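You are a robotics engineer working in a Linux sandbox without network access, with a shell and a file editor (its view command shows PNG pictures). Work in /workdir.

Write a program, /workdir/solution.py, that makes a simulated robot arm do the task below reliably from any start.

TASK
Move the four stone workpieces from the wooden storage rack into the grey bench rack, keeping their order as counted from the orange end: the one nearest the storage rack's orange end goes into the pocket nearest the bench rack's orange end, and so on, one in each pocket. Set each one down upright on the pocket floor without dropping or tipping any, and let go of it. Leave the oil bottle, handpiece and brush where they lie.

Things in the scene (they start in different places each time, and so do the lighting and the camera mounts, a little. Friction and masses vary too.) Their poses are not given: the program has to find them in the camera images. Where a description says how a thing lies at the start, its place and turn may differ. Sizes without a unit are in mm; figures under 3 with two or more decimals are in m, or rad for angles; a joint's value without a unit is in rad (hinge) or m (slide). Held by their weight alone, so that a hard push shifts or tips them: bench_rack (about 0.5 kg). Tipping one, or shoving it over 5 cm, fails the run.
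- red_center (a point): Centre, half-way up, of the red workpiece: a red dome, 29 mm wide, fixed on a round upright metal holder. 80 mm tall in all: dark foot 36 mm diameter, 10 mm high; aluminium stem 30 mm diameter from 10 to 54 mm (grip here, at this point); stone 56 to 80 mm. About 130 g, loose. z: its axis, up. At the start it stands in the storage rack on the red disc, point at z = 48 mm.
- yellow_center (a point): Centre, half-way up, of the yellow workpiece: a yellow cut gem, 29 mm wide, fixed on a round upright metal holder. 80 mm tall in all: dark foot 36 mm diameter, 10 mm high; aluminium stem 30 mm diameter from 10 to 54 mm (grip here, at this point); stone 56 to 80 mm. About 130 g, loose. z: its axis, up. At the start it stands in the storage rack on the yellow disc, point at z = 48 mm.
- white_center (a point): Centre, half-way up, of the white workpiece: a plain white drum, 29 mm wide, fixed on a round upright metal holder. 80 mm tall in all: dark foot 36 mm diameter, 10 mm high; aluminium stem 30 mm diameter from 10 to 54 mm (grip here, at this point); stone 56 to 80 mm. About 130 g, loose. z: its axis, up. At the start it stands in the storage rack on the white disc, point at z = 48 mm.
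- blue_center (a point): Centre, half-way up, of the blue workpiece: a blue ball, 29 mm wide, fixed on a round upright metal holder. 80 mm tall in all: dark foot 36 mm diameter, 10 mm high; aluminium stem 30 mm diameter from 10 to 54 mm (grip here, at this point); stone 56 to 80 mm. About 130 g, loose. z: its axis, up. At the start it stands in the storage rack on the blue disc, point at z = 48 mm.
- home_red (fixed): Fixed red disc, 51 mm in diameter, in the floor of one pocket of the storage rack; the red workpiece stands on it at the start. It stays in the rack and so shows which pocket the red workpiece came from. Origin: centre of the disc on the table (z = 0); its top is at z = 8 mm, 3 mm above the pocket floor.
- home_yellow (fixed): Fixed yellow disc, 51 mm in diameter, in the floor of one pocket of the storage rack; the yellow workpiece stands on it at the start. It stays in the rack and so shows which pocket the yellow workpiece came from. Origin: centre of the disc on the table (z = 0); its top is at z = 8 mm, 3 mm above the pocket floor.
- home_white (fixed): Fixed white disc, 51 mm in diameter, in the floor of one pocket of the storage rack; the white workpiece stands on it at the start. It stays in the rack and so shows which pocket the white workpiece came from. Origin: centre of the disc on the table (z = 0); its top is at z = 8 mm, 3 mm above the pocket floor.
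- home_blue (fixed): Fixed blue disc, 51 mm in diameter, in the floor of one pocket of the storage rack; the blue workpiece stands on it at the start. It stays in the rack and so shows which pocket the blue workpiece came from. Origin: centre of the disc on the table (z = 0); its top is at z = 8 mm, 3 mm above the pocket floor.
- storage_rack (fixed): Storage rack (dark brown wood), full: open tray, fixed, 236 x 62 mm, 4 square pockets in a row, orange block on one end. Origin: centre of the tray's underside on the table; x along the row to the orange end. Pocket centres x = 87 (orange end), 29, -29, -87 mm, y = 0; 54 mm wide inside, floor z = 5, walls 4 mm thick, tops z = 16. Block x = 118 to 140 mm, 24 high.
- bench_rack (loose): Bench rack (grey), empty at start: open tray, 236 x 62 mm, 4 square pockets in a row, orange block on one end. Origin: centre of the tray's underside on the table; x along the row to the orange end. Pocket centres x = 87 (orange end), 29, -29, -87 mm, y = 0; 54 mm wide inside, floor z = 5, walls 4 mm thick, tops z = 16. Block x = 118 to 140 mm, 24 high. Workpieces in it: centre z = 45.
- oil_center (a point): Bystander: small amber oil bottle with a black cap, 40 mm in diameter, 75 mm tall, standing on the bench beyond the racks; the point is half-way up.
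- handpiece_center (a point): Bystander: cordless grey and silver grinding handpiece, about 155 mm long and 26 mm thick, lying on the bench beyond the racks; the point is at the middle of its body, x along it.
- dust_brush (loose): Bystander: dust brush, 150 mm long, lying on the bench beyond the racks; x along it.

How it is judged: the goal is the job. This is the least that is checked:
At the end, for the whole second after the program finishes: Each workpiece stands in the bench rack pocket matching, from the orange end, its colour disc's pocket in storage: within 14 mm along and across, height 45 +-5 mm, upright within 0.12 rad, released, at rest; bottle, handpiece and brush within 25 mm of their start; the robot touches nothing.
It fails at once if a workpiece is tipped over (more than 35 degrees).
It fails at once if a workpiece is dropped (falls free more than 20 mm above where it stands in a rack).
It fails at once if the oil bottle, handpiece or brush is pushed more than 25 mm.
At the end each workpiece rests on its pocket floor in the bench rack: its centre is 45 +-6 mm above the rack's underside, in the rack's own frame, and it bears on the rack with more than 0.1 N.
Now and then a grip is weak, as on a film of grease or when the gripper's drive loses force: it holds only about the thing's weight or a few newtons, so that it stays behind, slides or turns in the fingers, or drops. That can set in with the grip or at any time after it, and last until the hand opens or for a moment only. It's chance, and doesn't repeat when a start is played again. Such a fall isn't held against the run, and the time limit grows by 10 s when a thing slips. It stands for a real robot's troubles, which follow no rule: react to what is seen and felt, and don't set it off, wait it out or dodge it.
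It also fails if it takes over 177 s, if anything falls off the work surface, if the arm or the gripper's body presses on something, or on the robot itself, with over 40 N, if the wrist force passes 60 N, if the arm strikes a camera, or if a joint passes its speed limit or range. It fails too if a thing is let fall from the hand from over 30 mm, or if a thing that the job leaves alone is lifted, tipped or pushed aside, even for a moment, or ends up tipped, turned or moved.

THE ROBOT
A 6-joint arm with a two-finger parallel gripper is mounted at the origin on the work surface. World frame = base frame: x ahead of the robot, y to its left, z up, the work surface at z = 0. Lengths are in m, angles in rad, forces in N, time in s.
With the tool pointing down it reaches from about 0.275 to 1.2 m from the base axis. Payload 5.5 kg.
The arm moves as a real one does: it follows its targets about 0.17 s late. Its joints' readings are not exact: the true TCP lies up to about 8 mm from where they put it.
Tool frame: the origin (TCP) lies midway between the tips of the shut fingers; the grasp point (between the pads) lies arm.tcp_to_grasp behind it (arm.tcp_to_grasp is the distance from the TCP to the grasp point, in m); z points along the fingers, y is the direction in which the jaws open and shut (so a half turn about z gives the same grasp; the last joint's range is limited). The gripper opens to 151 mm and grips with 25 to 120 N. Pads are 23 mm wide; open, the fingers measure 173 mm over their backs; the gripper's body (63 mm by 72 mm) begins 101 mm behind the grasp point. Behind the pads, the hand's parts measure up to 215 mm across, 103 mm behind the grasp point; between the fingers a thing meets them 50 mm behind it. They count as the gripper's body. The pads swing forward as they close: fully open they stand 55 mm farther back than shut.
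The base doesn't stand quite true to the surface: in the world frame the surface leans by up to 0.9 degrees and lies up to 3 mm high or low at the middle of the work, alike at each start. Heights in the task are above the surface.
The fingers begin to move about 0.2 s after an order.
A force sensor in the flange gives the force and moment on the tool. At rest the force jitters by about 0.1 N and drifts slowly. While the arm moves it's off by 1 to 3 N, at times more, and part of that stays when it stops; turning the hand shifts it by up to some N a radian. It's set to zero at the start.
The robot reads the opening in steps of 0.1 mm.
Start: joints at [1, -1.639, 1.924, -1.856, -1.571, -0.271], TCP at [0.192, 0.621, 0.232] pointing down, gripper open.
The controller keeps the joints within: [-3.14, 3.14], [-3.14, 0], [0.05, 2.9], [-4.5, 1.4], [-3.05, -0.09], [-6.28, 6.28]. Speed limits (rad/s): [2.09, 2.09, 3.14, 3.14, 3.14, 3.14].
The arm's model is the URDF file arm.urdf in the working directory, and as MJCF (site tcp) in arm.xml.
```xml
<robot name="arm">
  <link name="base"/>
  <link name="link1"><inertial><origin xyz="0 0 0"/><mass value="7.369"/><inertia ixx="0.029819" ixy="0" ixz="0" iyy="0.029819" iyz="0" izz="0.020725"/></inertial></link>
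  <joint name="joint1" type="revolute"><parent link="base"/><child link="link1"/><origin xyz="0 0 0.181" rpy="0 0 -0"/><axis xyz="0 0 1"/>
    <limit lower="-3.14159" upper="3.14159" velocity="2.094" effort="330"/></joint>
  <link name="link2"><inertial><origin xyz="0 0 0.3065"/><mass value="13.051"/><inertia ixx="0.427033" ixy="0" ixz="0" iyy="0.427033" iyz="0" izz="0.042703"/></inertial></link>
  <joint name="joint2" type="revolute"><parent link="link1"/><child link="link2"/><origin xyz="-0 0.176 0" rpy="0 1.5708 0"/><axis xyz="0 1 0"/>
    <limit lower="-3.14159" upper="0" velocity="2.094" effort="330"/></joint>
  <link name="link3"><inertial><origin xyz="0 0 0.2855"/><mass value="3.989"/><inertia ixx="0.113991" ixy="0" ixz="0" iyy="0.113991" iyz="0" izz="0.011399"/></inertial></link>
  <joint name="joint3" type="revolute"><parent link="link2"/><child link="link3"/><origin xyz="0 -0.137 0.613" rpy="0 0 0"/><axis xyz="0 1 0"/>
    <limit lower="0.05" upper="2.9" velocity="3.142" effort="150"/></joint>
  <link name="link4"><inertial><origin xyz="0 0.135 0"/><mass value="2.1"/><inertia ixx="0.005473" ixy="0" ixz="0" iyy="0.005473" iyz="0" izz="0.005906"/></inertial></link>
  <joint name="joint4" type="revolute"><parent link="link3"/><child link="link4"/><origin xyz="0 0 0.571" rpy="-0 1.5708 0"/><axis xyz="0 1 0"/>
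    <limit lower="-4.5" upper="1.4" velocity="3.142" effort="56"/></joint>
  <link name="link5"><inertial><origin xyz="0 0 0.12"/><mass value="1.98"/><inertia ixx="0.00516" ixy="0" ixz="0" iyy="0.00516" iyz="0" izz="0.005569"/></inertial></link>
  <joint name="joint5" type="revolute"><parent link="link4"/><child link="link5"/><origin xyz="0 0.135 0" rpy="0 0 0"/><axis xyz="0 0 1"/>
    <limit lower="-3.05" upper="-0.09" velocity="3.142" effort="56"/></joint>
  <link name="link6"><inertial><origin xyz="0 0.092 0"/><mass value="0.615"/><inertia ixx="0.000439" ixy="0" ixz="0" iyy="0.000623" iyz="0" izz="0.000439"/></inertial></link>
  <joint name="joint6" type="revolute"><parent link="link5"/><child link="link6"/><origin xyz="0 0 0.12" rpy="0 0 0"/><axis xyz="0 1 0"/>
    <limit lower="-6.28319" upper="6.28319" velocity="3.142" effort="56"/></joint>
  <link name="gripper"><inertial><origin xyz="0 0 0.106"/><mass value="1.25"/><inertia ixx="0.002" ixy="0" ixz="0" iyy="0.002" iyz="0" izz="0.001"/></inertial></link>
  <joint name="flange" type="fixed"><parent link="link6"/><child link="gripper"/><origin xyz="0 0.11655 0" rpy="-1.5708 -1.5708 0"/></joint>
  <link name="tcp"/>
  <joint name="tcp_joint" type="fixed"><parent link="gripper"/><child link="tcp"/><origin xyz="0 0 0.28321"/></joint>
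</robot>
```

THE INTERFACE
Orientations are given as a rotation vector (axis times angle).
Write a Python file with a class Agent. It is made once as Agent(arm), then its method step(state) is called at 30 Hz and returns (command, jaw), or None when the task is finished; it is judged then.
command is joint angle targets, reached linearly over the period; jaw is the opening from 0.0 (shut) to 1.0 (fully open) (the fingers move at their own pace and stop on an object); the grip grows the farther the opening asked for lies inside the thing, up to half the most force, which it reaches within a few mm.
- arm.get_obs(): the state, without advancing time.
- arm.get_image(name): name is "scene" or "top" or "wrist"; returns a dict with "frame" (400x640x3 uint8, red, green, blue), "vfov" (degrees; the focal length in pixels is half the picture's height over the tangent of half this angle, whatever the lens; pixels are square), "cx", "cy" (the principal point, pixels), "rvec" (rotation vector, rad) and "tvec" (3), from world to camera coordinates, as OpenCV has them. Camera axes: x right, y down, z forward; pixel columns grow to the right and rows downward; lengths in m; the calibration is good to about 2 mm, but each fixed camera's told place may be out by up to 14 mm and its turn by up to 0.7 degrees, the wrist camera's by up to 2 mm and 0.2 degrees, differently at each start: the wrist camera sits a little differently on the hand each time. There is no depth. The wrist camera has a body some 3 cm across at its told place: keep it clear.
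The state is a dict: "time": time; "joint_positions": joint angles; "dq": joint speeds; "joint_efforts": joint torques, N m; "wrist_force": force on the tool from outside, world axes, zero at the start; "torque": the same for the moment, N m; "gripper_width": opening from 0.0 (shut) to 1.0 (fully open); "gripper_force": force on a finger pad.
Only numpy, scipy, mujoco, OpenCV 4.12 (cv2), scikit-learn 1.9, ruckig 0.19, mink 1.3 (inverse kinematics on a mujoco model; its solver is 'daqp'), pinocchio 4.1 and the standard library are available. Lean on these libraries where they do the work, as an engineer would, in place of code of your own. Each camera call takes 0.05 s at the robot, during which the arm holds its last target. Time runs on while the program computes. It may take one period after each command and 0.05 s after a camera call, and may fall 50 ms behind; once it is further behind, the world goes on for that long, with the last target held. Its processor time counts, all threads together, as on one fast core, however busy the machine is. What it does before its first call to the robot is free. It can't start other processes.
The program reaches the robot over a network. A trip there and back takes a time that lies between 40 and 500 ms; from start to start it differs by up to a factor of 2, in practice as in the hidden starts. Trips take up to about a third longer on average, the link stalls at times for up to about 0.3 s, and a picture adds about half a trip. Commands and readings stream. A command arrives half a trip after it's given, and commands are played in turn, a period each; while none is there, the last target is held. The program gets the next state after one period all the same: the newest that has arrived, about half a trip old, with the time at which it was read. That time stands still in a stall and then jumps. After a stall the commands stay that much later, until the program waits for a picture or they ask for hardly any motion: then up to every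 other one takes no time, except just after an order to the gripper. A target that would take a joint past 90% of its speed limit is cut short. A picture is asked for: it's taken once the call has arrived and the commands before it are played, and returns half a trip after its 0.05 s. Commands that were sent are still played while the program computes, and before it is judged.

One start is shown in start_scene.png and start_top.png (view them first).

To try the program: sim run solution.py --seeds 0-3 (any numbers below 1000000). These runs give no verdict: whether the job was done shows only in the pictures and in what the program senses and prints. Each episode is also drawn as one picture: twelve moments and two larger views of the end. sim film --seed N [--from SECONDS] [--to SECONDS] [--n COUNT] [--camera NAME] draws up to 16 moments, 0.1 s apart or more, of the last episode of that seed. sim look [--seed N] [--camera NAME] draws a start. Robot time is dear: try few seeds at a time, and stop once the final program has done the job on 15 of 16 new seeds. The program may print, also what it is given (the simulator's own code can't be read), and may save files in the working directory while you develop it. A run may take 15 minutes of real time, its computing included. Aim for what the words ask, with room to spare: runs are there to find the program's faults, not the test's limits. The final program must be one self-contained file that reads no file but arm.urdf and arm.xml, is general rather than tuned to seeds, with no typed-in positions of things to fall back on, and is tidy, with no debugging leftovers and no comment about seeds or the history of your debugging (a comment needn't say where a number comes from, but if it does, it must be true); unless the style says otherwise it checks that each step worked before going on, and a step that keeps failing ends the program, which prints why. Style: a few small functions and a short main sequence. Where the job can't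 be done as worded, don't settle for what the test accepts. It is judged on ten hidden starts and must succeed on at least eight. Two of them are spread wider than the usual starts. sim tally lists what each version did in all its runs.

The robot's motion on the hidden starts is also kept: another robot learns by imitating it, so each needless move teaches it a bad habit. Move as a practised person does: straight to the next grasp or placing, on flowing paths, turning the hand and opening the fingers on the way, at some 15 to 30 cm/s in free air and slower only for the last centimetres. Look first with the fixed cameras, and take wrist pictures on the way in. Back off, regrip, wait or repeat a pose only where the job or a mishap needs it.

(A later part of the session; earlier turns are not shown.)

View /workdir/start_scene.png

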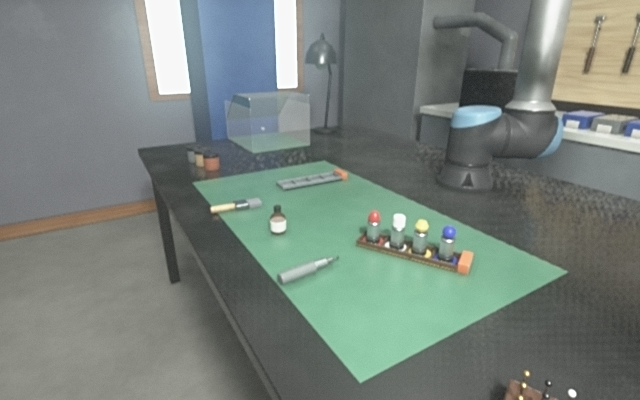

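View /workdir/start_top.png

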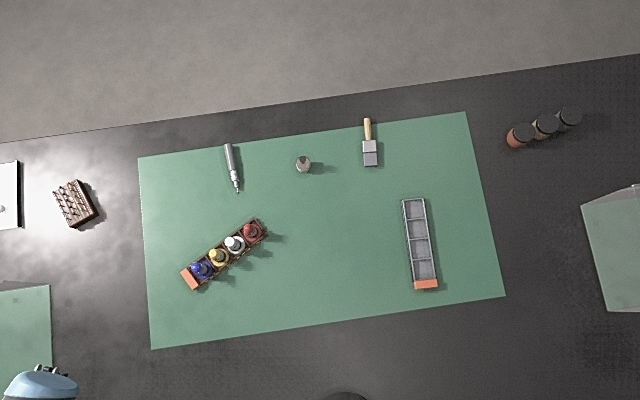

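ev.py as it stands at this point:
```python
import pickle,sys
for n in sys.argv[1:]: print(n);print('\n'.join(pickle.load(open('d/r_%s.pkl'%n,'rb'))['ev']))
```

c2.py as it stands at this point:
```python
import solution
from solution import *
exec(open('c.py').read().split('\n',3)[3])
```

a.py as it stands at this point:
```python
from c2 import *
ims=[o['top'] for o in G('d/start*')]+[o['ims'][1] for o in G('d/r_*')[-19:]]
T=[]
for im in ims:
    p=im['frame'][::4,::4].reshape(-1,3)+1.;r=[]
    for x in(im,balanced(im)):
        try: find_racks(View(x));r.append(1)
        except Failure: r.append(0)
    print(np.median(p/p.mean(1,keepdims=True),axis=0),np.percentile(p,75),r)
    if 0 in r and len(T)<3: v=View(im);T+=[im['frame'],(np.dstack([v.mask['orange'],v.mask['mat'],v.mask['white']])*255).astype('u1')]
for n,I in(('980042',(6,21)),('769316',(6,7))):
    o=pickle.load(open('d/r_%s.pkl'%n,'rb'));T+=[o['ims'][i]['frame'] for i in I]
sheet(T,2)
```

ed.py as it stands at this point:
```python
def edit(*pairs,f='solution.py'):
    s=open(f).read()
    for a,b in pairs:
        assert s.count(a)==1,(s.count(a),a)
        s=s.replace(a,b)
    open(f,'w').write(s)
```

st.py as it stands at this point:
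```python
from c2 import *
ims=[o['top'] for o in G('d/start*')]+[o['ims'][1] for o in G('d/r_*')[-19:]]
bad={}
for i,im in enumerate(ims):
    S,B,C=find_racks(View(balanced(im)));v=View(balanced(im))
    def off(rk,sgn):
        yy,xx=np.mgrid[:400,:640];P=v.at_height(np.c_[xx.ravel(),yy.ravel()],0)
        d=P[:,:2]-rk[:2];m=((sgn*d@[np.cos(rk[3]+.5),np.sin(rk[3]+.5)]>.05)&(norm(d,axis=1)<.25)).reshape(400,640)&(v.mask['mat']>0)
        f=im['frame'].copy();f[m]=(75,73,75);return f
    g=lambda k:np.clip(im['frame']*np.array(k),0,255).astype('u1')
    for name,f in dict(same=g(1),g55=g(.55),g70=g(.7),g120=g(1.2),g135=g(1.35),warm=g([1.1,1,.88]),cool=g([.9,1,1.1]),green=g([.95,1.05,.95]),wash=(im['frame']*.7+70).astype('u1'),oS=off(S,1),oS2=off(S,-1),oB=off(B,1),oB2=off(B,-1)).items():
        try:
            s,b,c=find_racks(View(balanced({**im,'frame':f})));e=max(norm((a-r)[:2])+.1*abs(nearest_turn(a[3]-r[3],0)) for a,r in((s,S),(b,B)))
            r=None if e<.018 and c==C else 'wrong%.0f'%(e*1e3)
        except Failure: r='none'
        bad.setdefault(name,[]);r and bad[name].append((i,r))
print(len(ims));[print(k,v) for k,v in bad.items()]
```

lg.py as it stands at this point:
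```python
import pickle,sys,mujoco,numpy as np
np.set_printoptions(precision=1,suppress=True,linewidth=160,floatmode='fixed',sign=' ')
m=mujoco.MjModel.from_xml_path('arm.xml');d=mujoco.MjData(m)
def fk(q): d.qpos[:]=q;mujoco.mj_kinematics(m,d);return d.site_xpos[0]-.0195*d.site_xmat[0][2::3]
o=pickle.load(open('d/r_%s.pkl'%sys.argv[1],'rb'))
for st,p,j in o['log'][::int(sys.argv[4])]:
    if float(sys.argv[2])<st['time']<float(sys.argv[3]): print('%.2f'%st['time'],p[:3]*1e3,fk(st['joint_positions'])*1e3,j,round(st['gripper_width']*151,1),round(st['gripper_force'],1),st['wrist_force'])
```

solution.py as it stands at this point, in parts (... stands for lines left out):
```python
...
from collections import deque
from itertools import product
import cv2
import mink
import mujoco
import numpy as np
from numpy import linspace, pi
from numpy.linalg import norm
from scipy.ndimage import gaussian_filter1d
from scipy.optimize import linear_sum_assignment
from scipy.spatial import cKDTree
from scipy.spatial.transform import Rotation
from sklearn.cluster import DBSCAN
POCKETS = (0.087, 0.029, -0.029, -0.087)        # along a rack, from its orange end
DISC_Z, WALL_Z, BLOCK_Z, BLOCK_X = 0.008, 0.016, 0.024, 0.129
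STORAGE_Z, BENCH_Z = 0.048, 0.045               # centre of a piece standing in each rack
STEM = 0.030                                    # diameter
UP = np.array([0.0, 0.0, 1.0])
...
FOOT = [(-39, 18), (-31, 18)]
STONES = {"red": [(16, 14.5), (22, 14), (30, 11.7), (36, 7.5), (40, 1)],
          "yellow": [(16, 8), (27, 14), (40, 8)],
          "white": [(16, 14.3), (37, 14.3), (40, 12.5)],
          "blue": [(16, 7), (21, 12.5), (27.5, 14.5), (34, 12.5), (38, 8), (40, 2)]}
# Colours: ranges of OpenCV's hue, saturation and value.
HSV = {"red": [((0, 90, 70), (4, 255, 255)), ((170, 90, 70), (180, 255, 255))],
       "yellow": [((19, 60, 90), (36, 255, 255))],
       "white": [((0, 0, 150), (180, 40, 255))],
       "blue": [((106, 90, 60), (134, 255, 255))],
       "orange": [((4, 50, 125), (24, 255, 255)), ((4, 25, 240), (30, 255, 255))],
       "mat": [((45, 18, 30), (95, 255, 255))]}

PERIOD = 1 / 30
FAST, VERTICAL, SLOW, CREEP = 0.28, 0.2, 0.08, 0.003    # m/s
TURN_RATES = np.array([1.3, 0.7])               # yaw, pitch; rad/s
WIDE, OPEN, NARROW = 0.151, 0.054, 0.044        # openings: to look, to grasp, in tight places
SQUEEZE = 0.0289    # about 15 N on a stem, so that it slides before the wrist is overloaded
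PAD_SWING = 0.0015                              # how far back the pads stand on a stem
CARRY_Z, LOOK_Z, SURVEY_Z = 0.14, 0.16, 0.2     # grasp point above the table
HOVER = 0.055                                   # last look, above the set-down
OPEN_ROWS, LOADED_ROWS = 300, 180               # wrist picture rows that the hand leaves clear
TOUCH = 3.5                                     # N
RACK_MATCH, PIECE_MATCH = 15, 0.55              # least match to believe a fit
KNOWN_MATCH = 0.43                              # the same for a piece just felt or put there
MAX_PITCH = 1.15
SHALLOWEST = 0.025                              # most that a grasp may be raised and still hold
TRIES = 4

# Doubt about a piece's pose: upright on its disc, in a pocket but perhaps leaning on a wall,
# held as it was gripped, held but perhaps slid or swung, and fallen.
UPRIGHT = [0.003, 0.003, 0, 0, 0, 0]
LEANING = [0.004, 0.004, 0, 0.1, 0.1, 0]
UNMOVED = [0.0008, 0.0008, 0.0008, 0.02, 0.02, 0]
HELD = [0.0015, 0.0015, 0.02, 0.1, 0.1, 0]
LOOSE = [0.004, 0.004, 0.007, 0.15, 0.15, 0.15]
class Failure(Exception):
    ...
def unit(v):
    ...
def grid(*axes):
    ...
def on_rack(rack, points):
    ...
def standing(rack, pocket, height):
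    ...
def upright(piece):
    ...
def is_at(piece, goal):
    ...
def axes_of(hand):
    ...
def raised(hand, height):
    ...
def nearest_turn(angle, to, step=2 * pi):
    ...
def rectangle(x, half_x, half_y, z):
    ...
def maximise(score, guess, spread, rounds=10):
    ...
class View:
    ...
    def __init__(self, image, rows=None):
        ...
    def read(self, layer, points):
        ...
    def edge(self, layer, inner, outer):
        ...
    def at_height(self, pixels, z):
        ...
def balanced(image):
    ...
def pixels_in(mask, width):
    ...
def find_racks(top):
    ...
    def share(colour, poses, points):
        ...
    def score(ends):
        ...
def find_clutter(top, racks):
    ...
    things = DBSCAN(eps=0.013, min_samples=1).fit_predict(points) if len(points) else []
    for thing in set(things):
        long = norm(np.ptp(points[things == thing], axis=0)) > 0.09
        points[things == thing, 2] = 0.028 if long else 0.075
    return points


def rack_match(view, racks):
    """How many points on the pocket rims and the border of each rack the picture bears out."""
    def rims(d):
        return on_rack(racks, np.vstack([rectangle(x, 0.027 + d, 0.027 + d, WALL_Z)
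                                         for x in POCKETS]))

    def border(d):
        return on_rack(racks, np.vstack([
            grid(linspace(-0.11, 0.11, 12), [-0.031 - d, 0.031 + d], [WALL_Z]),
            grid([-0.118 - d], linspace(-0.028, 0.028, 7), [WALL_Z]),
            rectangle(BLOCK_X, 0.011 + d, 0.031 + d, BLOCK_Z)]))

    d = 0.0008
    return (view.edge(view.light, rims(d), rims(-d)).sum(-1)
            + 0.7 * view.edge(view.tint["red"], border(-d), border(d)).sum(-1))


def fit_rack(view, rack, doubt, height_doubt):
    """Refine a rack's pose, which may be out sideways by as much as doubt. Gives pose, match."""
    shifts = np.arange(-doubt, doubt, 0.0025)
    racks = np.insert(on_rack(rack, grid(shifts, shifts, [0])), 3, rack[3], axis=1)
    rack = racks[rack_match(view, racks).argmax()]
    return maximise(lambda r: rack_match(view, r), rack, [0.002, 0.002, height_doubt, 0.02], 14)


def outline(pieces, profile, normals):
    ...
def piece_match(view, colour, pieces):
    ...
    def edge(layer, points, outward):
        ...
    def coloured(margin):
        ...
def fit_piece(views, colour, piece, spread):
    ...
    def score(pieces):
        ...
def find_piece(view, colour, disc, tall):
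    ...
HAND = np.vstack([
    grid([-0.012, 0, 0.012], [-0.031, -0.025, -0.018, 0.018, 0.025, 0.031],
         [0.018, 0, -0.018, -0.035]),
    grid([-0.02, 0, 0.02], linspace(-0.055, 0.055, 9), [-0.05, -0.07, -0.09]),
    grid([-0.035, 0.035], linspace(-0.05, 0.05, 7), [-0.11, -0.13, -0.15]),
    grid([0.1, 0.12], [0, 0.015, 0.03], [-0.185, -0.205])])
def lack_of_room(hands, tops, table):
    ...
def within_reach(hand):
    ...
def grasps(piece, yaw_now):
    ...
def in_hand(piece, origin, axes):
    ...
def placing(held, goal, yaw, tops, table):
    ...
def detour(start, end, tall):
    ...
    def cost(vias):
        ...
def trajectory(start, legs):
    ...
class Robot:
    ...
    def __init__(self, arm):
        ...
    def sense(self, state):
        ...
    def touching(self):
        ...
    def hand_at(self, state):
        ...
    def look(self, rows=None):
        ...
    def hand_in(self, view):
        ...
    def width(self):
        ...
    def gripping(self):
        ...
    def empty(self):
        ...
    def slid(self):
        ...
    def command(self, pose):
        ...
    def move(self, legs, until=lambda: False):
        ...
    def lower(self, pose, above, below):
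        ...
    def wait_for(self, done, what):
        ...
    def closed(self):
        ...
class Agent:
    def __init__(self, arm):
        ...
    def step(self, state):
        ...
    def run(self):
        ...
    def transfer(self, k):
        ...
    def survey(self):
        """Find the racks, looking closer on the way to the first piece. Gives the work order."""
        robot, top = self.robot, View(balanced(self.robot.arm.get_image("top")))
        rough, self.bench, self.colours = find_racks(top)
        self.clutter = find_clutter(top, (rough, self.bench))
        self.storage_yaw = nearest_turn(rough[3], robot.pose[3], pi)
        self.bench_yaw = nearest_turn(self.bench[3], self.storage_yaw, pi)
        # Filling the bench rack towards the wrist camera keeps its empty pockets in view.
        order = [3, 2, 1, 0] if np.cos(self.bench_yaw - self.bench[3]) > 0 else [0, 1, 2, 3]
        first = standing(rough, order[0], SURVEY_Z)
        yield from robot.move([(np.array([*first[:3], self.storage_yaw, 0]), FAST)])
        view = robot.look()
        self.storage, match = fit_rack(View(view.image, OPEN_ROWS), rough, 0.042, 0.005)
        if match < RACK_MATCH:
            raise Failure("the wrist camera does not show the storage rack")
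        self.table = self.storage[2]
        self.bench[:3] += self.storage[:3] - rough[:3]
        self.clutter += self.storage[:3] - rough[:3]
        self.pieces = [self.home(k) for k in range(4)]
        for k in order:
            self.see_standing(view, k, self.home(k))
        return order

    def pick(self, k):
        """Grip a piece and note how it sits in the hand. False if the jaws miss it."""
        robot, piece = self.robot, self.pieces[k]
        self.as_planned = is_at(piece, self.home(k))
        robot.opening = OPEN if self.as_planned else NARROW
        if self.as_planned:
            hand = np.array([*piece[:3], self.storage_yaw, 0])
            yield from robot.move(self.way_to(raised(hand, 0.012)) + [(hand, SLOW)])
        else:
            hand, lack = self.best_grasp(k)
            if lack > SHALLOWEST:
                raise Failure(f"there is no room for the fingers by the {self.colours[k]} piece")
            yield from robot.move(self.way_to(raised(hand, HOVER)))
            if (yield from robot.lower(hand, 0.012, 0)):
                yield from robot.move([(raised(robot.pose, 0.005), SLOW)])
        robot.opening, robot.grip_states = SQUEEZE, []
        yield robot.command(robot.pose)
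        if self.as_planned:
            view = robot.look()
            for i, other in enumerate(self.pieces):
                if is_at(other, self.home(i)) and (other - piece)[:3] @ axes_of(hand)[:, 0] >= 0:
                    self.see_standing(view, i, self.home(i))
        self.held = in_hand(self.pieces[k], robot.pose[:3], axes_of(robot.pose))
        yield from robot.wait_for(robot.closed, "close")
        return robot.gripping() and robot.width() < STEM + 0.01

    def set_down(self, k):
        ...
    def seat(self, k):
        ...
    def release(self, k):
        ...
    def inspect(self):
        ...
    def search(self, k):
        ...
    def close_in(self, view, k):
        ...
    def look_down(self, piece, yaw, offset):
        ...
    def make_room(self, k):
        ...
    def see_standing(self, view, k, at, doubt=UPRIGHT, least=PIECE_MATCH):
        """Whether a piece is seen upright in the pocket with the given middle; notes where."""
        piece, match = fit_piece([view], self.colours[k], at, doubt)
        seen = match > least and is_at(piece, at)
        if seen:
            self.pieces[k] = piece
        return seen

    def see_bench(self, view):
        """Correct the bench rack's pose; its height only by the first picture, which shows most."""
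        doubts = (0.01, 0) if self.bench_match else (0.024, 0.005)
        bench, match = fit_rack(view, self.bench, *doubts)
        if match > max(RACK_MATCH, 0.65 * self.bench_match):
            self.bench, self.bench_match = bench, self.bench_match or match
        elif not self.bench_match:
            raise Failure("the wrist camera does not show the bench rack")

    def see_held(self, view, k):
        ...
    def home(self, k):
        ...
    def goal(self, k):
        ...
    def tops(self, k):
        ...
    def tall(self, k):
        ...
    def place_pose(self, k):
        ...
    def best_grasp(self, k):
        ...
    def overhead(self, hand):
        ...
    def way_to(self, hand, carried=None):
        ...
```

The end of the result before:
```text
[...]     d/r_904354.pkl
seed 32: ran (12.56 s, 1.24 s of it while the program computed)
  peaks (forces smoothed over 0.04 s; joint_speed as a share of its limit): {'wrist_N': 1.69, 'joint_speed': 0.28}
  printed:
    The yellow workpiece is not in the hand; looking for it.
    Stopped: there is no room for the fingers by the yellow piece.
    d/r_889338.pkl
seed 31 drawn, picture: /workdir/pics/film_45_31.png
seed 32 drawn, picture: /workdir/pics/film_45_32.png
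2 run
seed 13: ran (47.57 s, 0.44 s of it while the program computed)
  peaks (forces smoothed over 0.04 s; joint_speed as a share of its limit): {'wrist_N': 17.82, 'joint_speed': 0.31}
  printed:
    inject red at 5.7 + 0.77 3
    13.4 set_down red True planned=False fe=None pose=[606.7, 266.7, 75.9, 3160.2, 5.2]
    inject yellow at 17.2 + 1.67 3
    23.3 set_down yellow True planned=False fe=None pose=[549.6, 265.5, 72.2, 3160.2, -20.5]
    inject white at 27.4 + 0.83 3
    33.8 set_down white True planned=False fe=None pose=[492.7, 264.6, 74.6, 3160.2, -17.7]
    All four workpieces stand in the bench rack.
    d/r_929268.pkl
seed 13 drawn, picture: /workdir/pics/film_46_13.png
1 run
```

```bash
cd /workdir; python ev.py 889338; python ev.py 769316 | head -5; cat > a.py <<'E'
from c2 import *
ims=[o['top'] for o in G('d/start*')]+[o['ims'][1] for o in G('d/r_*')[-22:]]
import solution
mx=solution.maximise
def m2(*a,**k):
    r=mx(*a,**k)
    if r[1]>.8: print('   ',r[0],round(r[1],2))
    return r
solution.maximise=m2
T=[]
for i,g in((22,1),(22,.7),(22,1.2),(3,1.35),(-2,1)):
    im={**ims[i],'frame':np.clip(ims[i]['frame']*float(g),0,255).astype('u1')};v=View(balanced(im))
    try: print(i,g,find_racks(v))
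    except Failure: print('none')
    if g!=.7:T+=[v.image['frame'],(np.dstack([v.mask['orange'],v.mask['mat'],v.mask['blue']+v.mask['red']+v.mask['yellow']])*255).astype('u1')]
o=pickle.load(open('d/r_889338.pkl','rb'));T=T[2:]+[o['ims'][i]['frame'] for i in (2,3)]
sheet(T,2)
E
python a.py
```

View /workdir/m.png

```text
889338
3.7 im2 fit_rack ([-18.5, 29.5, 6.6, 9.9], 40)
3.7 im2 fit_piece ('yellow', 'U', [5.1, -8.6, 0.0, 0.0, 0.0, -0.0], 0.02)
3.7 im2 fit_piece ('blue', 'U', [1.3, -0.8, 0.0, 0.0, 0.0, -0.0], 0.19)
3.7 im2 fit_piece ('red', 'U', [0.3, 1.2, 0.0, 0.0, 0.0, -0.0], 0.29)
3.7 im2 fit_piece ('white', 'U', [-4.3, 1.6, 0.0, 0.0, 0.0, -0.0], 0.32)
5.4 im3 fit_piece ('yellow', 'U', [2.8, -2.7, 0.0, 0.0, 0.0, -0.0], 0.1)
7.0 im4 fit_piece ('yellow', 'U', [0.2, -3.5, 0.0, 0.0, 0.0, -0.0], 0.06)
7.0 im4 fit_piece ('yellow', 'L', [8.7, -0.5, -0.0, -10.9, -10.4, -0.1], 0.18)
7.0 im4 find_piece ('yellow', [583.1, 3.9, 52.5, -15.1, -5.2, 999.9], 0.73)
8.8 im5 find_piece ('yellow', [583.6, 2.0, 45.4, 4.8, 3.3, 1000.0], 0.64)
8.8 im5 fit_piece ('yellow', 'L', [0.1, -0.1, -0.3, 0.3, -0.7, 0.0], 0.79)
10.1 im6 find_piece ('yellow', [582.1, 2.3, 42.2, -33.3, -5.6, 999.4], 0.64)
10.1 im6 fit_piece ('yellow', 'L', [0.6, 0.7, 5.5, 6.5, 11.0, 0.2], 0.76)
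769316
3.6 im2 fit_rack ([6.8, -22.3, 6.3, 3.1], 46)
3.6 im2 fit_piece ('yellow', 'U', [-0.6, 0.0, 0.0, 0.0, 0.0, -0.0], 0.82)
3.6 im2 fit_piece ('blue', 'U', [0.5, 0.7, 0.0, 0.0, 0.0, -0.0], 0.82)
3.6 im2 fit_piece ('red', 'U', [-2.9, -1.4, 0.0, 0.0, 0.0, -0.0], 0.68)
    [ 0.705  0.673  0.000 -0.580] 0.91
    [ 0.519 -0.117  0.000  0.953] 1.71
    [ 0.421 -0.252 -0.000 -2.210] 0.96
    [ 0.365  0.245  0.000  2.109] 1.45
22 1 (array([ 0.445, -0.222,  0.000,  0.953]), array([ 0.431,  0.134,  0.000,  2.109]), ['white', 'red', 'yellow', 'blue'])
    [ 0.519 -0.116  0.000  0.957] 1.66
none
    [ 0.686  0.661  0.000  0.801] 0.99
    [ 0.519 -0.118  0.000  0.953] 1.5
    [ 0.442 -0.223  0.000 -2.212] 1.01
    [ 0.419 -0.255  0.000 -2.209] 0.95
none
    [ 0.709  0.698  0.000  1.957] 0.95
    [ 0.714 -0.618  0.000 -0.546] 0.87
    [ 0.576 -0.068  0.000  1.444] 1.52
    [ 0.539  0.110  0.000 -3.057] 1.0
none
    [ 0.740 -0.203  0.000 -0.175] 1.81
    [ 0.724  0.669  0.000  2.002] 0.82
    [ 0.725  0.673  0.000  1.656] 0.82
    [ 0.663 -0.188  0.000 -0.162] 0.83
    [ 0.551  0.035  0.000 -2.039] 1.92
-2 1 (array([ 0.613, -0.181,  0.000, -0.175]), array([ 0.609,  0.150,  0.000, -2.039]), ['red', 'yellow', 'white', 'blue'])
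```

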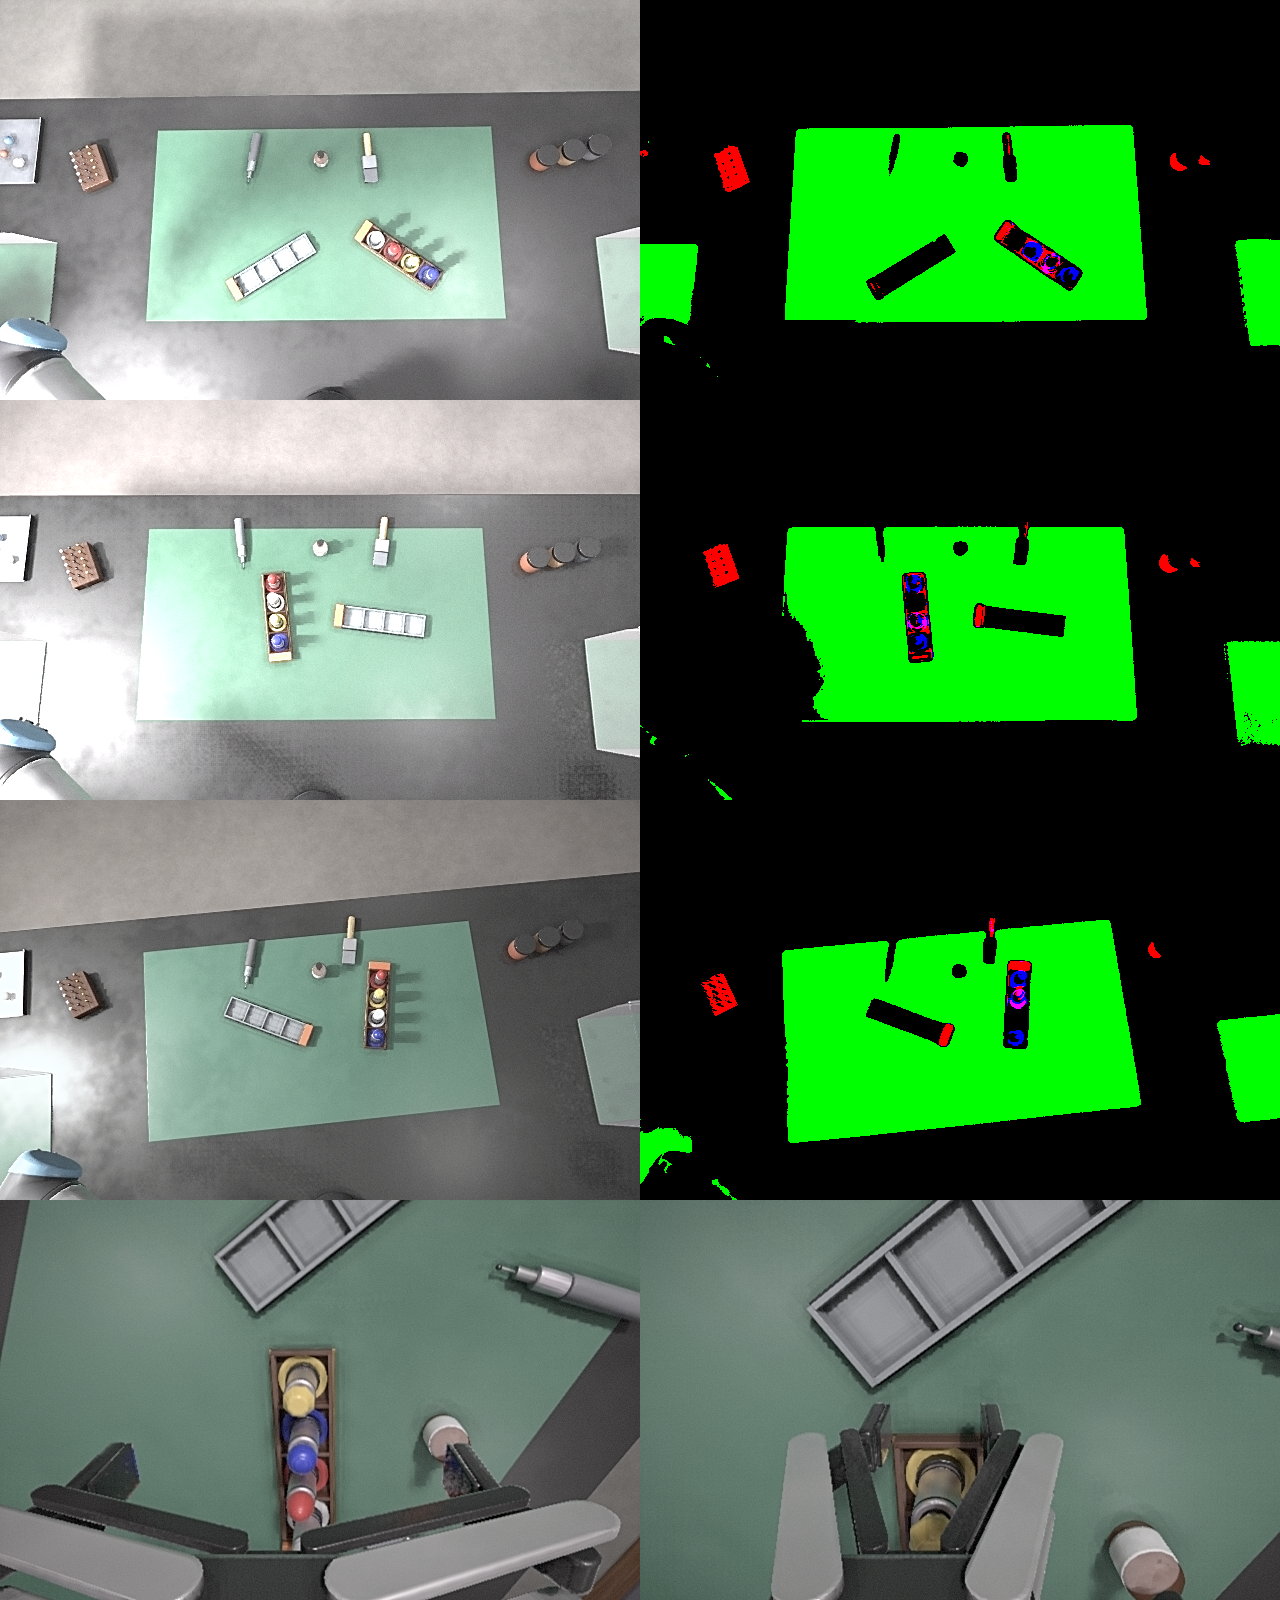

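```bash
cd /workdir; python - <<'E'
from ed import edit
s=open('solution.py').read()
def between(a,b): return s[s.index(a):s.index(b)]
edit(('((4, 25, 240), (30, 255, 255))','((4, 18, 185), (30, 255, 255))'),
('def rack_match(view, racks):','def rack_match(view, racks, reach=0.0008):'),
('''    d = 0.0008
    return (view.edge(view.light, rims(d), rims(-d)).sum(-1)
            + 0.7 * view.edge(view.tint["red"], border(-d), border(d)).sum(-1))
''','''    return (view.edge(view.light, rims(reach), rims(-reach)).sum(-1)
            + 0.7 * view.edge(view.tint["red"], border(-reach), border(reach)).sum(-1))


def shifted(rack, doubt):
    """Copies of a rack's pose on a fine lattice about it."""
    shifts = np.arange(-doubt, doubt, 0.002)
    return np.insert(on_rack(rack, grid(shifts, shifts, [0])), 3, rack[3], axis=1)


def align_stones(view, rack, colours):
    """Shift the storage rack onto its stones: its walls alone also fit one pocket further on."""
    racks, span = shifted(rack, 0.046), linspace(-0.01, 0.01, 4)
    seen = sum(view.read(view.mask[colour], on_rack(racks, grid(x + span, span, [0.076]))).sum(-1)
               for x, colour in zip(POCKETS, colours))
    return racks[seen >= 0.9 * seen.max()].mean(0)
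'''),
('''    shifts = np.arange(-doubt, doubt, 0.0025)
    racks = np.insert(on_rack(rack, grid(shifts, shifts, [0])), 3, rack[3], axis=1)
    rack = racks[rack_match(view, racks).argmax()]''','''    racks = shifted(rack, doubt)
    rack = racks[rack_match(view, racks, 0.0016).argmax()]'''),
(between('        view = robot.look()\n        self.storage, match','    def pick'),'''        self.see_storage(robot.look(), rough)
        self.table = self.storage[2]
        self.bench[:3] += self.storage[:3] - rough[:3]
        self.clutter += self.storage[:3] - rough[:3]
        return order

'''),
('''    def see_bench''','''    def see_storage(self, view, rough):
        """Correct the storage rack's pose and note where the pieces stand on their discs."""
        rough = align_stones(view, rough, self.colours)
        self.storage, match = fit_rack(View(view.image, OPEN_ROWS), rough, 0.024, 0.005)
        self.pieces = [self.home(k) for k in range(4)]
        seen = [self.see_standing(view, k, self.home(k), least=KNOWN_MATCH) for k in range(4)]
        if match < RACK_MATCH or not any(seen):
            raise Failure("the wrist camera does not show the storage rack")

    def see_bench'''),
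('# the same for a piece just felt or put there','# the same for a piece that ought to be there'))
E
OMP_NUM_THREADS=1 python st.py | cut -c1-200; cat > st2.py <<'E'
from c2 import *
rng=np.random.default_rng(1)
for o in G('d/r_*'):
    im=o['ims'][2];r,b,C=find_racks(View(balanced(o['ims'][1])));a=align_stones(View(im),r,C);S,m=fit_rack(View(im,300),a,.024,.005)
    E=[];A=[];EB=[]
    i=[int(e.split()[1][2:]) for e in o['ev'] if 'fit_rack' in e]
    for g in(.7,.85,1,1,1.15,1.3):
        f=lambda im:{**im,'frame':np.clip(im['frame']*g*rng.uniform(.97,1.03,3),0,255).astype('u1')}
        x=f(im);a2=align_stones(View(x),S*[1,1,0,1]+rng.uniform(-1,1,4)*[.03,.03,.003,.04],C);s,_=fit_rack(View(x,300),a2,.024,.005);E.append(abs(s-S));A.append(norm((a2-S)[:2]))
        if len(i)>1 and i[1]==4:
            B=fit_rack(View(o['ims'][4],180),o['bench'],.024,.005)[0]
            EB.append(abs(fit_rack(View(f(o['ims'][4]),180),B+rng.uniform(-1,1,4)*[.014,.014,.007,.04],.024,.005)[0]-B))
    print(np.round(1e3*(S-o['storage'])).astype(int),round(m),'align',round(1e3*max(A)),'S',np.round(1e3*np.max(E,0)).astype(int),'B',EB and np.round(1e3*np.max(EB,0)).astype(int),[round(float(fit_piece([View(im)],C[k],standing(S,k,.048),UPRIGHT)[1]),2) for k in range(4)])
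E
OMP_NUM_THREADS=1 python st2.py
```

```text
31
same []
g55 []
g70 []
g120 [(19, 'none')]
g135 [(7, 'none'), (14, 'none'), (19, 'none'), (23, 'wrong340')]
warm []
cool []
green []
wash [(0, 'none'), (1, 'none'), (2, 'none'), (3, 'none'), (4, 'none'), (5, 'none'), (6, 'none'), (7, 'none'), (8, 'none'), (9, 'none'), (10, 'none'), (11, 'none'), (12, 'none'), (13, 'wrong3'), (14, '
oS []
oS2 []
oB []
oB2 []
[ 0  0  0  0] 37 align 4 S [ 0  0  0  1] B [ 0  0  1  1] [0.04, 0.65, 0.83, 0.8]
[ 0  0  0  0] 54 align 4 S [ 0  0  0  1] B [ 0  0  0  2] [0.88, 0.72, 0.51, 0.1]
[ 0  0  0  0] 51 align 6 S [ 0  1  1  1] B [] [0.69, 0.9, 0.44, -0.06]
[ 0  0  0  0] 41 align 4 S [ 0  0  0  0] B [ 0  0  1  2] [0.1, 0.46, 0.87, 0.69]
[ 0  0  0  0] 35 align 3 S [ 0  0  0  2] B [ 0  0  0  1] [0.02, 0.57, 0.81, 0.65]
[ 0  0  0  0] 57 align 3 S [ 0  0  0  1] B [ 0  0  2  2] [0.75, 0.9, 0.33, 0.1]
[ 0  0  0  0] 50 align 6 S [ 0  0  1  1] B [ 0  0  0  1] [0.67, 0.76, 0.19, 0.1]
[ 0  0  0  0] 47 align 3 S [ 0  0  0  1] B [  0   0   2  10] [0.1, 0.62, 0.68, 0.73]
[ 0  0  0  0] 34 align 3 S [ 0  0  0  1] B [ 0  0  0  1] [0.33, 0.74, 0.81, 0.6]
[ 0  0  0  0] 46 align 3 S [ 0  0  1  1] B [ 0  0  4  2] [0.16, 0.6, 0.81, 0.65]
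[ 0  0  0  0] 37 align 2 S [ 0  0  0  1] B [ 0  0  1  1] [0.1, 0.41, 0.88, 0.66]
[ 0  0  0  0] 48 align 5 S [ 0  0  1  0] B [ 0  0  0  0] [0.68, 0.71, 0.52, 0.58]
[ 0  0  0  0] 62 align 4 S [ 0  0  0  0] B [ 0  0  1  0] [0.69, 0.66, 0.59, 0.1]
[ 0  0  0  0] 51 align 5 S [ 0  0  2  1] B [ 0  0  1  1] [0.67, 0.55, 0.64, 0.1]
[ 0  0  0  0] 47 align 4 S [ 0  0  0  1] B [ 0  0  1  1] [0.1, 0.48, 0.65, 0.72]
[ 0  0  0  0] 53 align 4 S [ 0  0  1  1] B [ 0  0  0  2] [0.64, 0.8, 0.74, 0.29]
[ 0  0  0  0] 46 align 4 S [ 7  6  6  2] B [ 0  0  0  1] [0.15, 0.55, 0.71, 0.77]
[ 0  0  0  0] 47 align 3 S [ 0  0  0  1] B [ 0  0  1  2] [0.72, 0.88, 0.43, 0.1]
[ 0  0  0  0] 47 align 4 S [ 0  1  2  1] B [ 0  0  0  1] [0.81, 0.81, 0.69, 0.42]
[ 0  0  0  0] 46 align 3 S [ 0  0  0  0] B [] [0.2, 0.68, 0.82, 0.82]
[ 0  0  0  0] 56 align 6 S [ 1  0  1  2] B [] [0.62, 0.78, 0.6, -0.03]
[ 0  0  0  0] 51 align 3 S [ 0  0  1  1] B [ 0  0  0  1] [0.62, 0.72, 0.9, 0.45]
[ 0  0  0  0] 46 align 4 S [ 0  0  0  0] B [] [0.2, 0.64, 0.8, 0.76]
[ 26 -52  -1  -2] 45 align 4 S [ 0  0  0  1] B [] [0.2, 0.69, 0.82, 0.82]
[ 0  0  0 -1] 55 align 4 S [ 0  0  0  1] B [] [0.62, 0.78, 0.62, -0.04]
[ 0  0  0  0] 35 align 3 S [ 0  0  0  0] B [ 0  0  0  1] [0.34, 0.74, 0.81, 0.6]
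```

```bash
cd /workdir; sed -i 's/rough, 0.024, 0.005/rough, 0.01, 0.005/' solution.py; sed -i 's/a2,.024/a2,.01/; s/,a,.024/,a,.01/; s/(.7,.85,1,1,1.15,1.3)/(.7,.85,1,1,1.15,1.3)*2/' st2.py; OMP_NUM_THREADS=1 python st2.py | sed 's/.*align//' | cut -c1-42 | sort -k3 | tail -5; cat > a.py <<'E'
from c2 import *
o=pickle.load(open('d/r_904354.pkl','rb'))
A=Agent.__new__(Agent);A.__dict__.update(o);A.table=A.storage[2];A.going_back=None
print(np.unique(A.clutter[:,2].round(3),return_counts=True))
for c in('blue','red'):
  k=A.colours.index(c)
  if c=='red': A.pieces=[A.home(i) for i in range(4)];A.pieces[k]=np.array([.669,-.082,.022,.06,.993,.098])
  tops=A.tops(k);print(A.pieces[k])
  for h in grasps(A.pieces[k],1.):
    P=h[:3]+HAND@axes_of(h).T;near=cKDTree(tops[:,:2]).query(P[:,:2],4,distance_upper_bound=.009)[1];H=np.append(tops[:,2],A.table)[near].max(-1);i=(H-P[:,2]).argmax()
    print(h[3:],lack_of_room([h],tops,A.table),HAND[i],P[i],H[i].round(3),placing(in_hand(A.pieces[k],h[:3],axes_of(h)),A.goal(k),1.1,tops,A.table))
E
python a.py; python lg.py 904354 20.0 22.5 4
```

```text
 7 S [ 0  0  1  2] B [] [0.62, 0.78, 0.6, 
 7 S [ 0  0  2  1] B [ 0  0  0  1] [0.67, 
 5 S [ 0  1  1  1] B [] [0.69, 0.9, 0.44, 
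 5 S [ 0  1  3  0] B [ 0  0  0  1] [0.81, 
 4 S [ 7  7  6  2] B [ 0  0  1  1] [0.15, 
(array([ 0.032,  0.079]), array([ 74,  79]))
[ 0.747  0.141  0.024  0.994 -0.040  0.103]
[-0.040  0.440] [ 0.032] [ 0.012 -0.031  0.018] [ 0.752  0.172  0.003] 0.032 (array([ 0.638,  0.226,  0.050, -0.471, -1.027]), np.float64(0.0015707963267948967))
[-0.040  0.587] [ 0.033] [ 0.012 -0.031  0.018] [ 0.749  0.172  0.003] 0.032 (array([ 0.638,  0.226,  0.050, -0.471, -0.880]), np.float64(0.0015707963267948967))
[-0.040  0.734] [ 0.032] [ 0.012 -0.031  0.018] [ 0.745  0.172  0.003] 0.032 (array([ 0.638,  0.226,  0.050, -0.471, -0.734]), np.float64(0.0015707963267948967))
[-0.040  0.880] [ 0.032] [ 0.012 -0.031  0.018] [ 0.742  0.172  0.004] 0.032 (array([ 0.638,  0.226,  0.050, -0.471, -0.587]), np.float64(0.0015707963267948967))
[-0.040  1.027] [ 0.031] [ 0.012 -0.031  0.018] [ 0.739  0.172  0.005] 0.032 (array([ 0.638,  0.226,  0.050, -0.471, -0.440]), np.float64(0.0015707963267948967))
[ 3.101 -0.440] [ 0.032] [-0.012  0.031  0.018] [ 0.752  0.172  0.003] 0.032 (array([ 0.638,  0.226,  0.050,  1.100,  1.027]), np.float64(0.0))
[ 3.101 -0.587] [ 0.033] [-0.012  0.031  0.018] [ 0.749  0.172  0.003] 0.032 (array([ 0.638,  0.226,  0.050,  1.100,  0.880]), np.float64(0.0))
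[ 3.101 -0.734] [ 0.032] [-0.012  0.031  0.018] [ 0.745  0.172  0.003] 0.032 (array([ 0.638,  0.226,  0.050,  1.100,  0.734]), np.float64(0.0))
[ 3.101 -0.880] [ 0.032] [-0.012  0.031  0.018] [ 0.742  0.172  0.004] 0.032 (array([ 0.638,  0.226,  0.050,  1.100,  0.587]), np.float64(0.0))
[ 3.101 -1.027] [ 0.031] [-0.012  0.031  0.018] [ 0.739  0.172  0.005] 0.032 (array([ 0.638,  0.226,  0.050,  1.100,  0.440]), np.float64(0.0))
[ 0.669 -0.082  0.022  0.060  0.993  0.098]
[ 1.510  0.442] [ 0.024] [ 0.020  0.041 -0.050] [ 0.713 -0.045  0.059] 0.079 (array([ 0.562,  0.070,  0.050,  1.100, -1.031]), np.float64(0.0))
[ 1.510  0.589] [ 0.030] [ 0.020  0.028 -0.050] [ 0.699 -0.039  0.052] 0.079 (array([ 0.562,  0.070,  0.050,  1.100, -0.884]), np.float64(0.0))
[ 1.510  0.736] [ 0.037] [ 0.020  0.028 -0.050] [ 0.699 -0.035  0.046] 0.079 (array([ 0.562,  0.070,  0.050,  1.100, -0.736]), np.float64(0.0))
[ 1.510  0.884] [ 0.044] [ 0.020  0.028 -0.050] [ 0.700 -0.032  0.038] 0.079 (array([ 0.562,  0.070,  0.050,  1.100, -0.589]), np.float64(0.0))
[ 1.510  1.031] [ 0.052] [ 0.020  0.028 -0.050] [ 0.700 -0.031  0.031] 0.079 (array([ 0.562,  0.070,  0.050,  1.100, -0.442]), np.float64(0.0))
[-1.631 -0.442] [ 0.024] [-0.020 -0.055 -0.050] [ 0.726 -0.046  0.059] 0.079 (array([ 0.562,  0.070,  0.050,  1.100,  1.031]), np.float64(0.0))
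[-1.631 -0.589] [ 0.030] [-0.020 -0.055 -0.050] [ 0.727 -0.041  0.052] 0.079 (array([ 0.562,  0.070,  0.050,  1.100,  0.884]), np.float64(0.0))
[-1.631 -0.736] [ 0.037] [-0.020 -0.055 -0.050] [ 0.727 -0.037  0.046] 0.079 (array([ 0.562,  0.070,  0.050,  1.100,  0.736]), np.float64(0.0))
[-1.631 -0.884] [ 0.044] [-0.020 -0.055 -0.050] [ 0.727 -0.034  0.038] 0.079 (array([ 0.562,  0.070,  0.050,  1.100,  0.589]), np.float64(0.0))
[-1.631 -1.031] [ 0.052] [-0.020 -0.055 -0.050] [ 0.727 -0.032  0.031] 0.079 (array([ 0.562,  0.070,  0.050,  1.100,  0.442]), np.float64(0.0))
20.11 [670.9 -80.9  46.5] [670.9 -80.9  47.9] 0.044 44.0 0.0 [-0.3  0.8 -1.6]
20.23 [670.9 -80.9  46.1] [670.9 -80.9  47.5] 0.044 44.0 0.0 [-0.5  0.6 -0.8]
20.38 [670.9 -80.9  45.8] [670.9 -80.9  47.1] 0.044 44.0 0.0 [-0.7  1.1 -1.1]
20.51 [670.9 -80.9  45.7] [670.9 -80.9  46.7] 0.044 44.0 0.0 [-0.7  1.6 -0.8]
20.63 [670.9 -80.9  45.7] [670.9 -80.9  46.2] 0.0289 44.0 0.0 [-0.6  1.5 -0.8]
20.77 [670.9 -80.9  45.7] [670.9 -80.9  45.9] 0.0289 44.0 0.0 [-0.7  1.4 -0.9]
20.90 [670.9 -80.9  45.7] [670.9 -80.9  45.8] 0.0289 44.0 0.0 [-0.6  1.5 -0.9]
21.02 [670.9 -80.9  45.7] [670.9 -80.9  45.7] 0.0289 44.0 0.0 [-0.6  1.5 -0.9]
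21.16 [670.9 -80.9  45.7] [670.9 -80.9  45.7] 0.0289 31.0 0.9 [-3.0  1.8  0.1]
21.23 [670.9 -80.9  47.3] [670.9 -80.9  45.7] 0.0289 29.0 1.7 [-0.9  1.3 -0.6]
21.44 [670.9 -80.9  57.5] [670.9 -80.9  45.7] 0.0289 29.0 1.7 [-0.5  1.4 -0.6]
21.56 [670.9 -80.9  79.3] [670.9 -80.9  45.7] 0.0289 29.0 1.7 [-1.0  1.4 -0.6]
21.71 [670.9 -80.9 105.6] [670.7 -80.9  46.8] 0.0289 29.0 1.5 [-1.1  1.3 -2.8]
21.83 [670.9 -80.9 128.9] [670.6 -80.8  53.0] 0.0289 29.0 1.7 [ 0.2  0.9 -3.8]
21.95 [670.9 -80.9 141.6] [670.7 -80.8  66.4] 0.0289 29.0 2.0 [-0.9  0.8 -4.3]
22.10 [670.9 -80.9 144.4] [671.1 -80.9  91.8] 0.0289 28.9 0.0 [-0.6  2.3 -1.7]
22.23 [670.9 -80.9 144.9] [671.3 -80.9 115.5] 0.0289 28.9 0.0 [-1.0  2.0 -0.8]
22.38 [670.9 -80.9 145.0] [671.3 -80.8 133.5] 0.0289 28.9 0.0 [-1.1  2.3 -0.5]
```

```bash
cd /workdir; sed -i 's/SHALLOWEST = 0.025/SHALLOWEST = 0.021/' solution.py; cat > a.py <<'E'
from c2 import *
import solution
rng=np.random.default_rng(2);tot=0;n=0;t=time.time()
for o in G('d/r_*'):
  im=o['ims'][2];C=o['colours'];r=find_racks(View(balanced(o['ims'][1])))[0];S=fit_rack(View(im,300),align_stones(View(im),r,C),.01,.005)[0]
  v,w=View(im),View(im,300)
  for i in range(25):
    d=rng.uniform(-1,1,4)*[.03,.03,.004,.05];a=align_stones(v,S*[1,1,0,1]+d,C);s,m=fit_rack(w,a,.01,.005);n+=1
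    if norm((s-S)[:3])>.004:tot+=1;print(d,s-S,round(m),round(rack_match(w,S[None])[0]))
print(tot,n,time.time()-t)
E
OMP_NUM_THREADS=1 python a.py | tail; python - <<'E'
from ed import edit
edit(('''    rack = racks[rack_match(view, racks, 0.0016).argmax()]
    return maximise(lambda r: rack_match(view, r), rack, [0.002, 0.002, height_doubt, 0.02], 14)''','''    guesses = rack, racks[rack_match(view, racks, 0.0016).argmax()]
    spread = [0.002, 0.002, height_doubt, 0.02]
    return max((maximise(lambda r: rack_match(view, r), guess, spread, 12) for guess in guesses),
               key=lambda fit: fit[1])'''))
E
OMP_NUM_THREADS=1 python a.py | tail
```

```text
[ 0.020 -0.004 -0.001  0.046] [-0.007  0.007 -0.004 -0.000] 39 46
[-0.023  0.001 -0.004 -0.045] [-0.007  0.007 -0.004 -0.000] 39 46
[ 0.004 -0.022  0.000 -0.044] [-0.007  0.007 -0.004 -0.000] 39 46
[-0.023 -0.007 -0.003 -0.044] [-0.007  0.007 -0.004  0.000] 39 46
[ 0.003  0.018 -0.002  0.034] [-0.007  0.007 -0.004 -0.000] 39 46
[ 0.003  0.004 -0.003 -0.032] [-0.007  0.007 -0.004 -0.000] 39 46
[-0.008 -0.026 -0.003  0.046] [-0.005  0.010 -0.000  0.001] 31 46
[-0.025  0.027 -0.002  0.045] [-0.013  0.005 -0.003  0.009] 18 45
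[ 0.023 -0.024 -0.003  0.048] [-0.005  0.010 -0.000  0.004] 30 45
14 650 37.82134032249451
0 650 56.97800946235657
```

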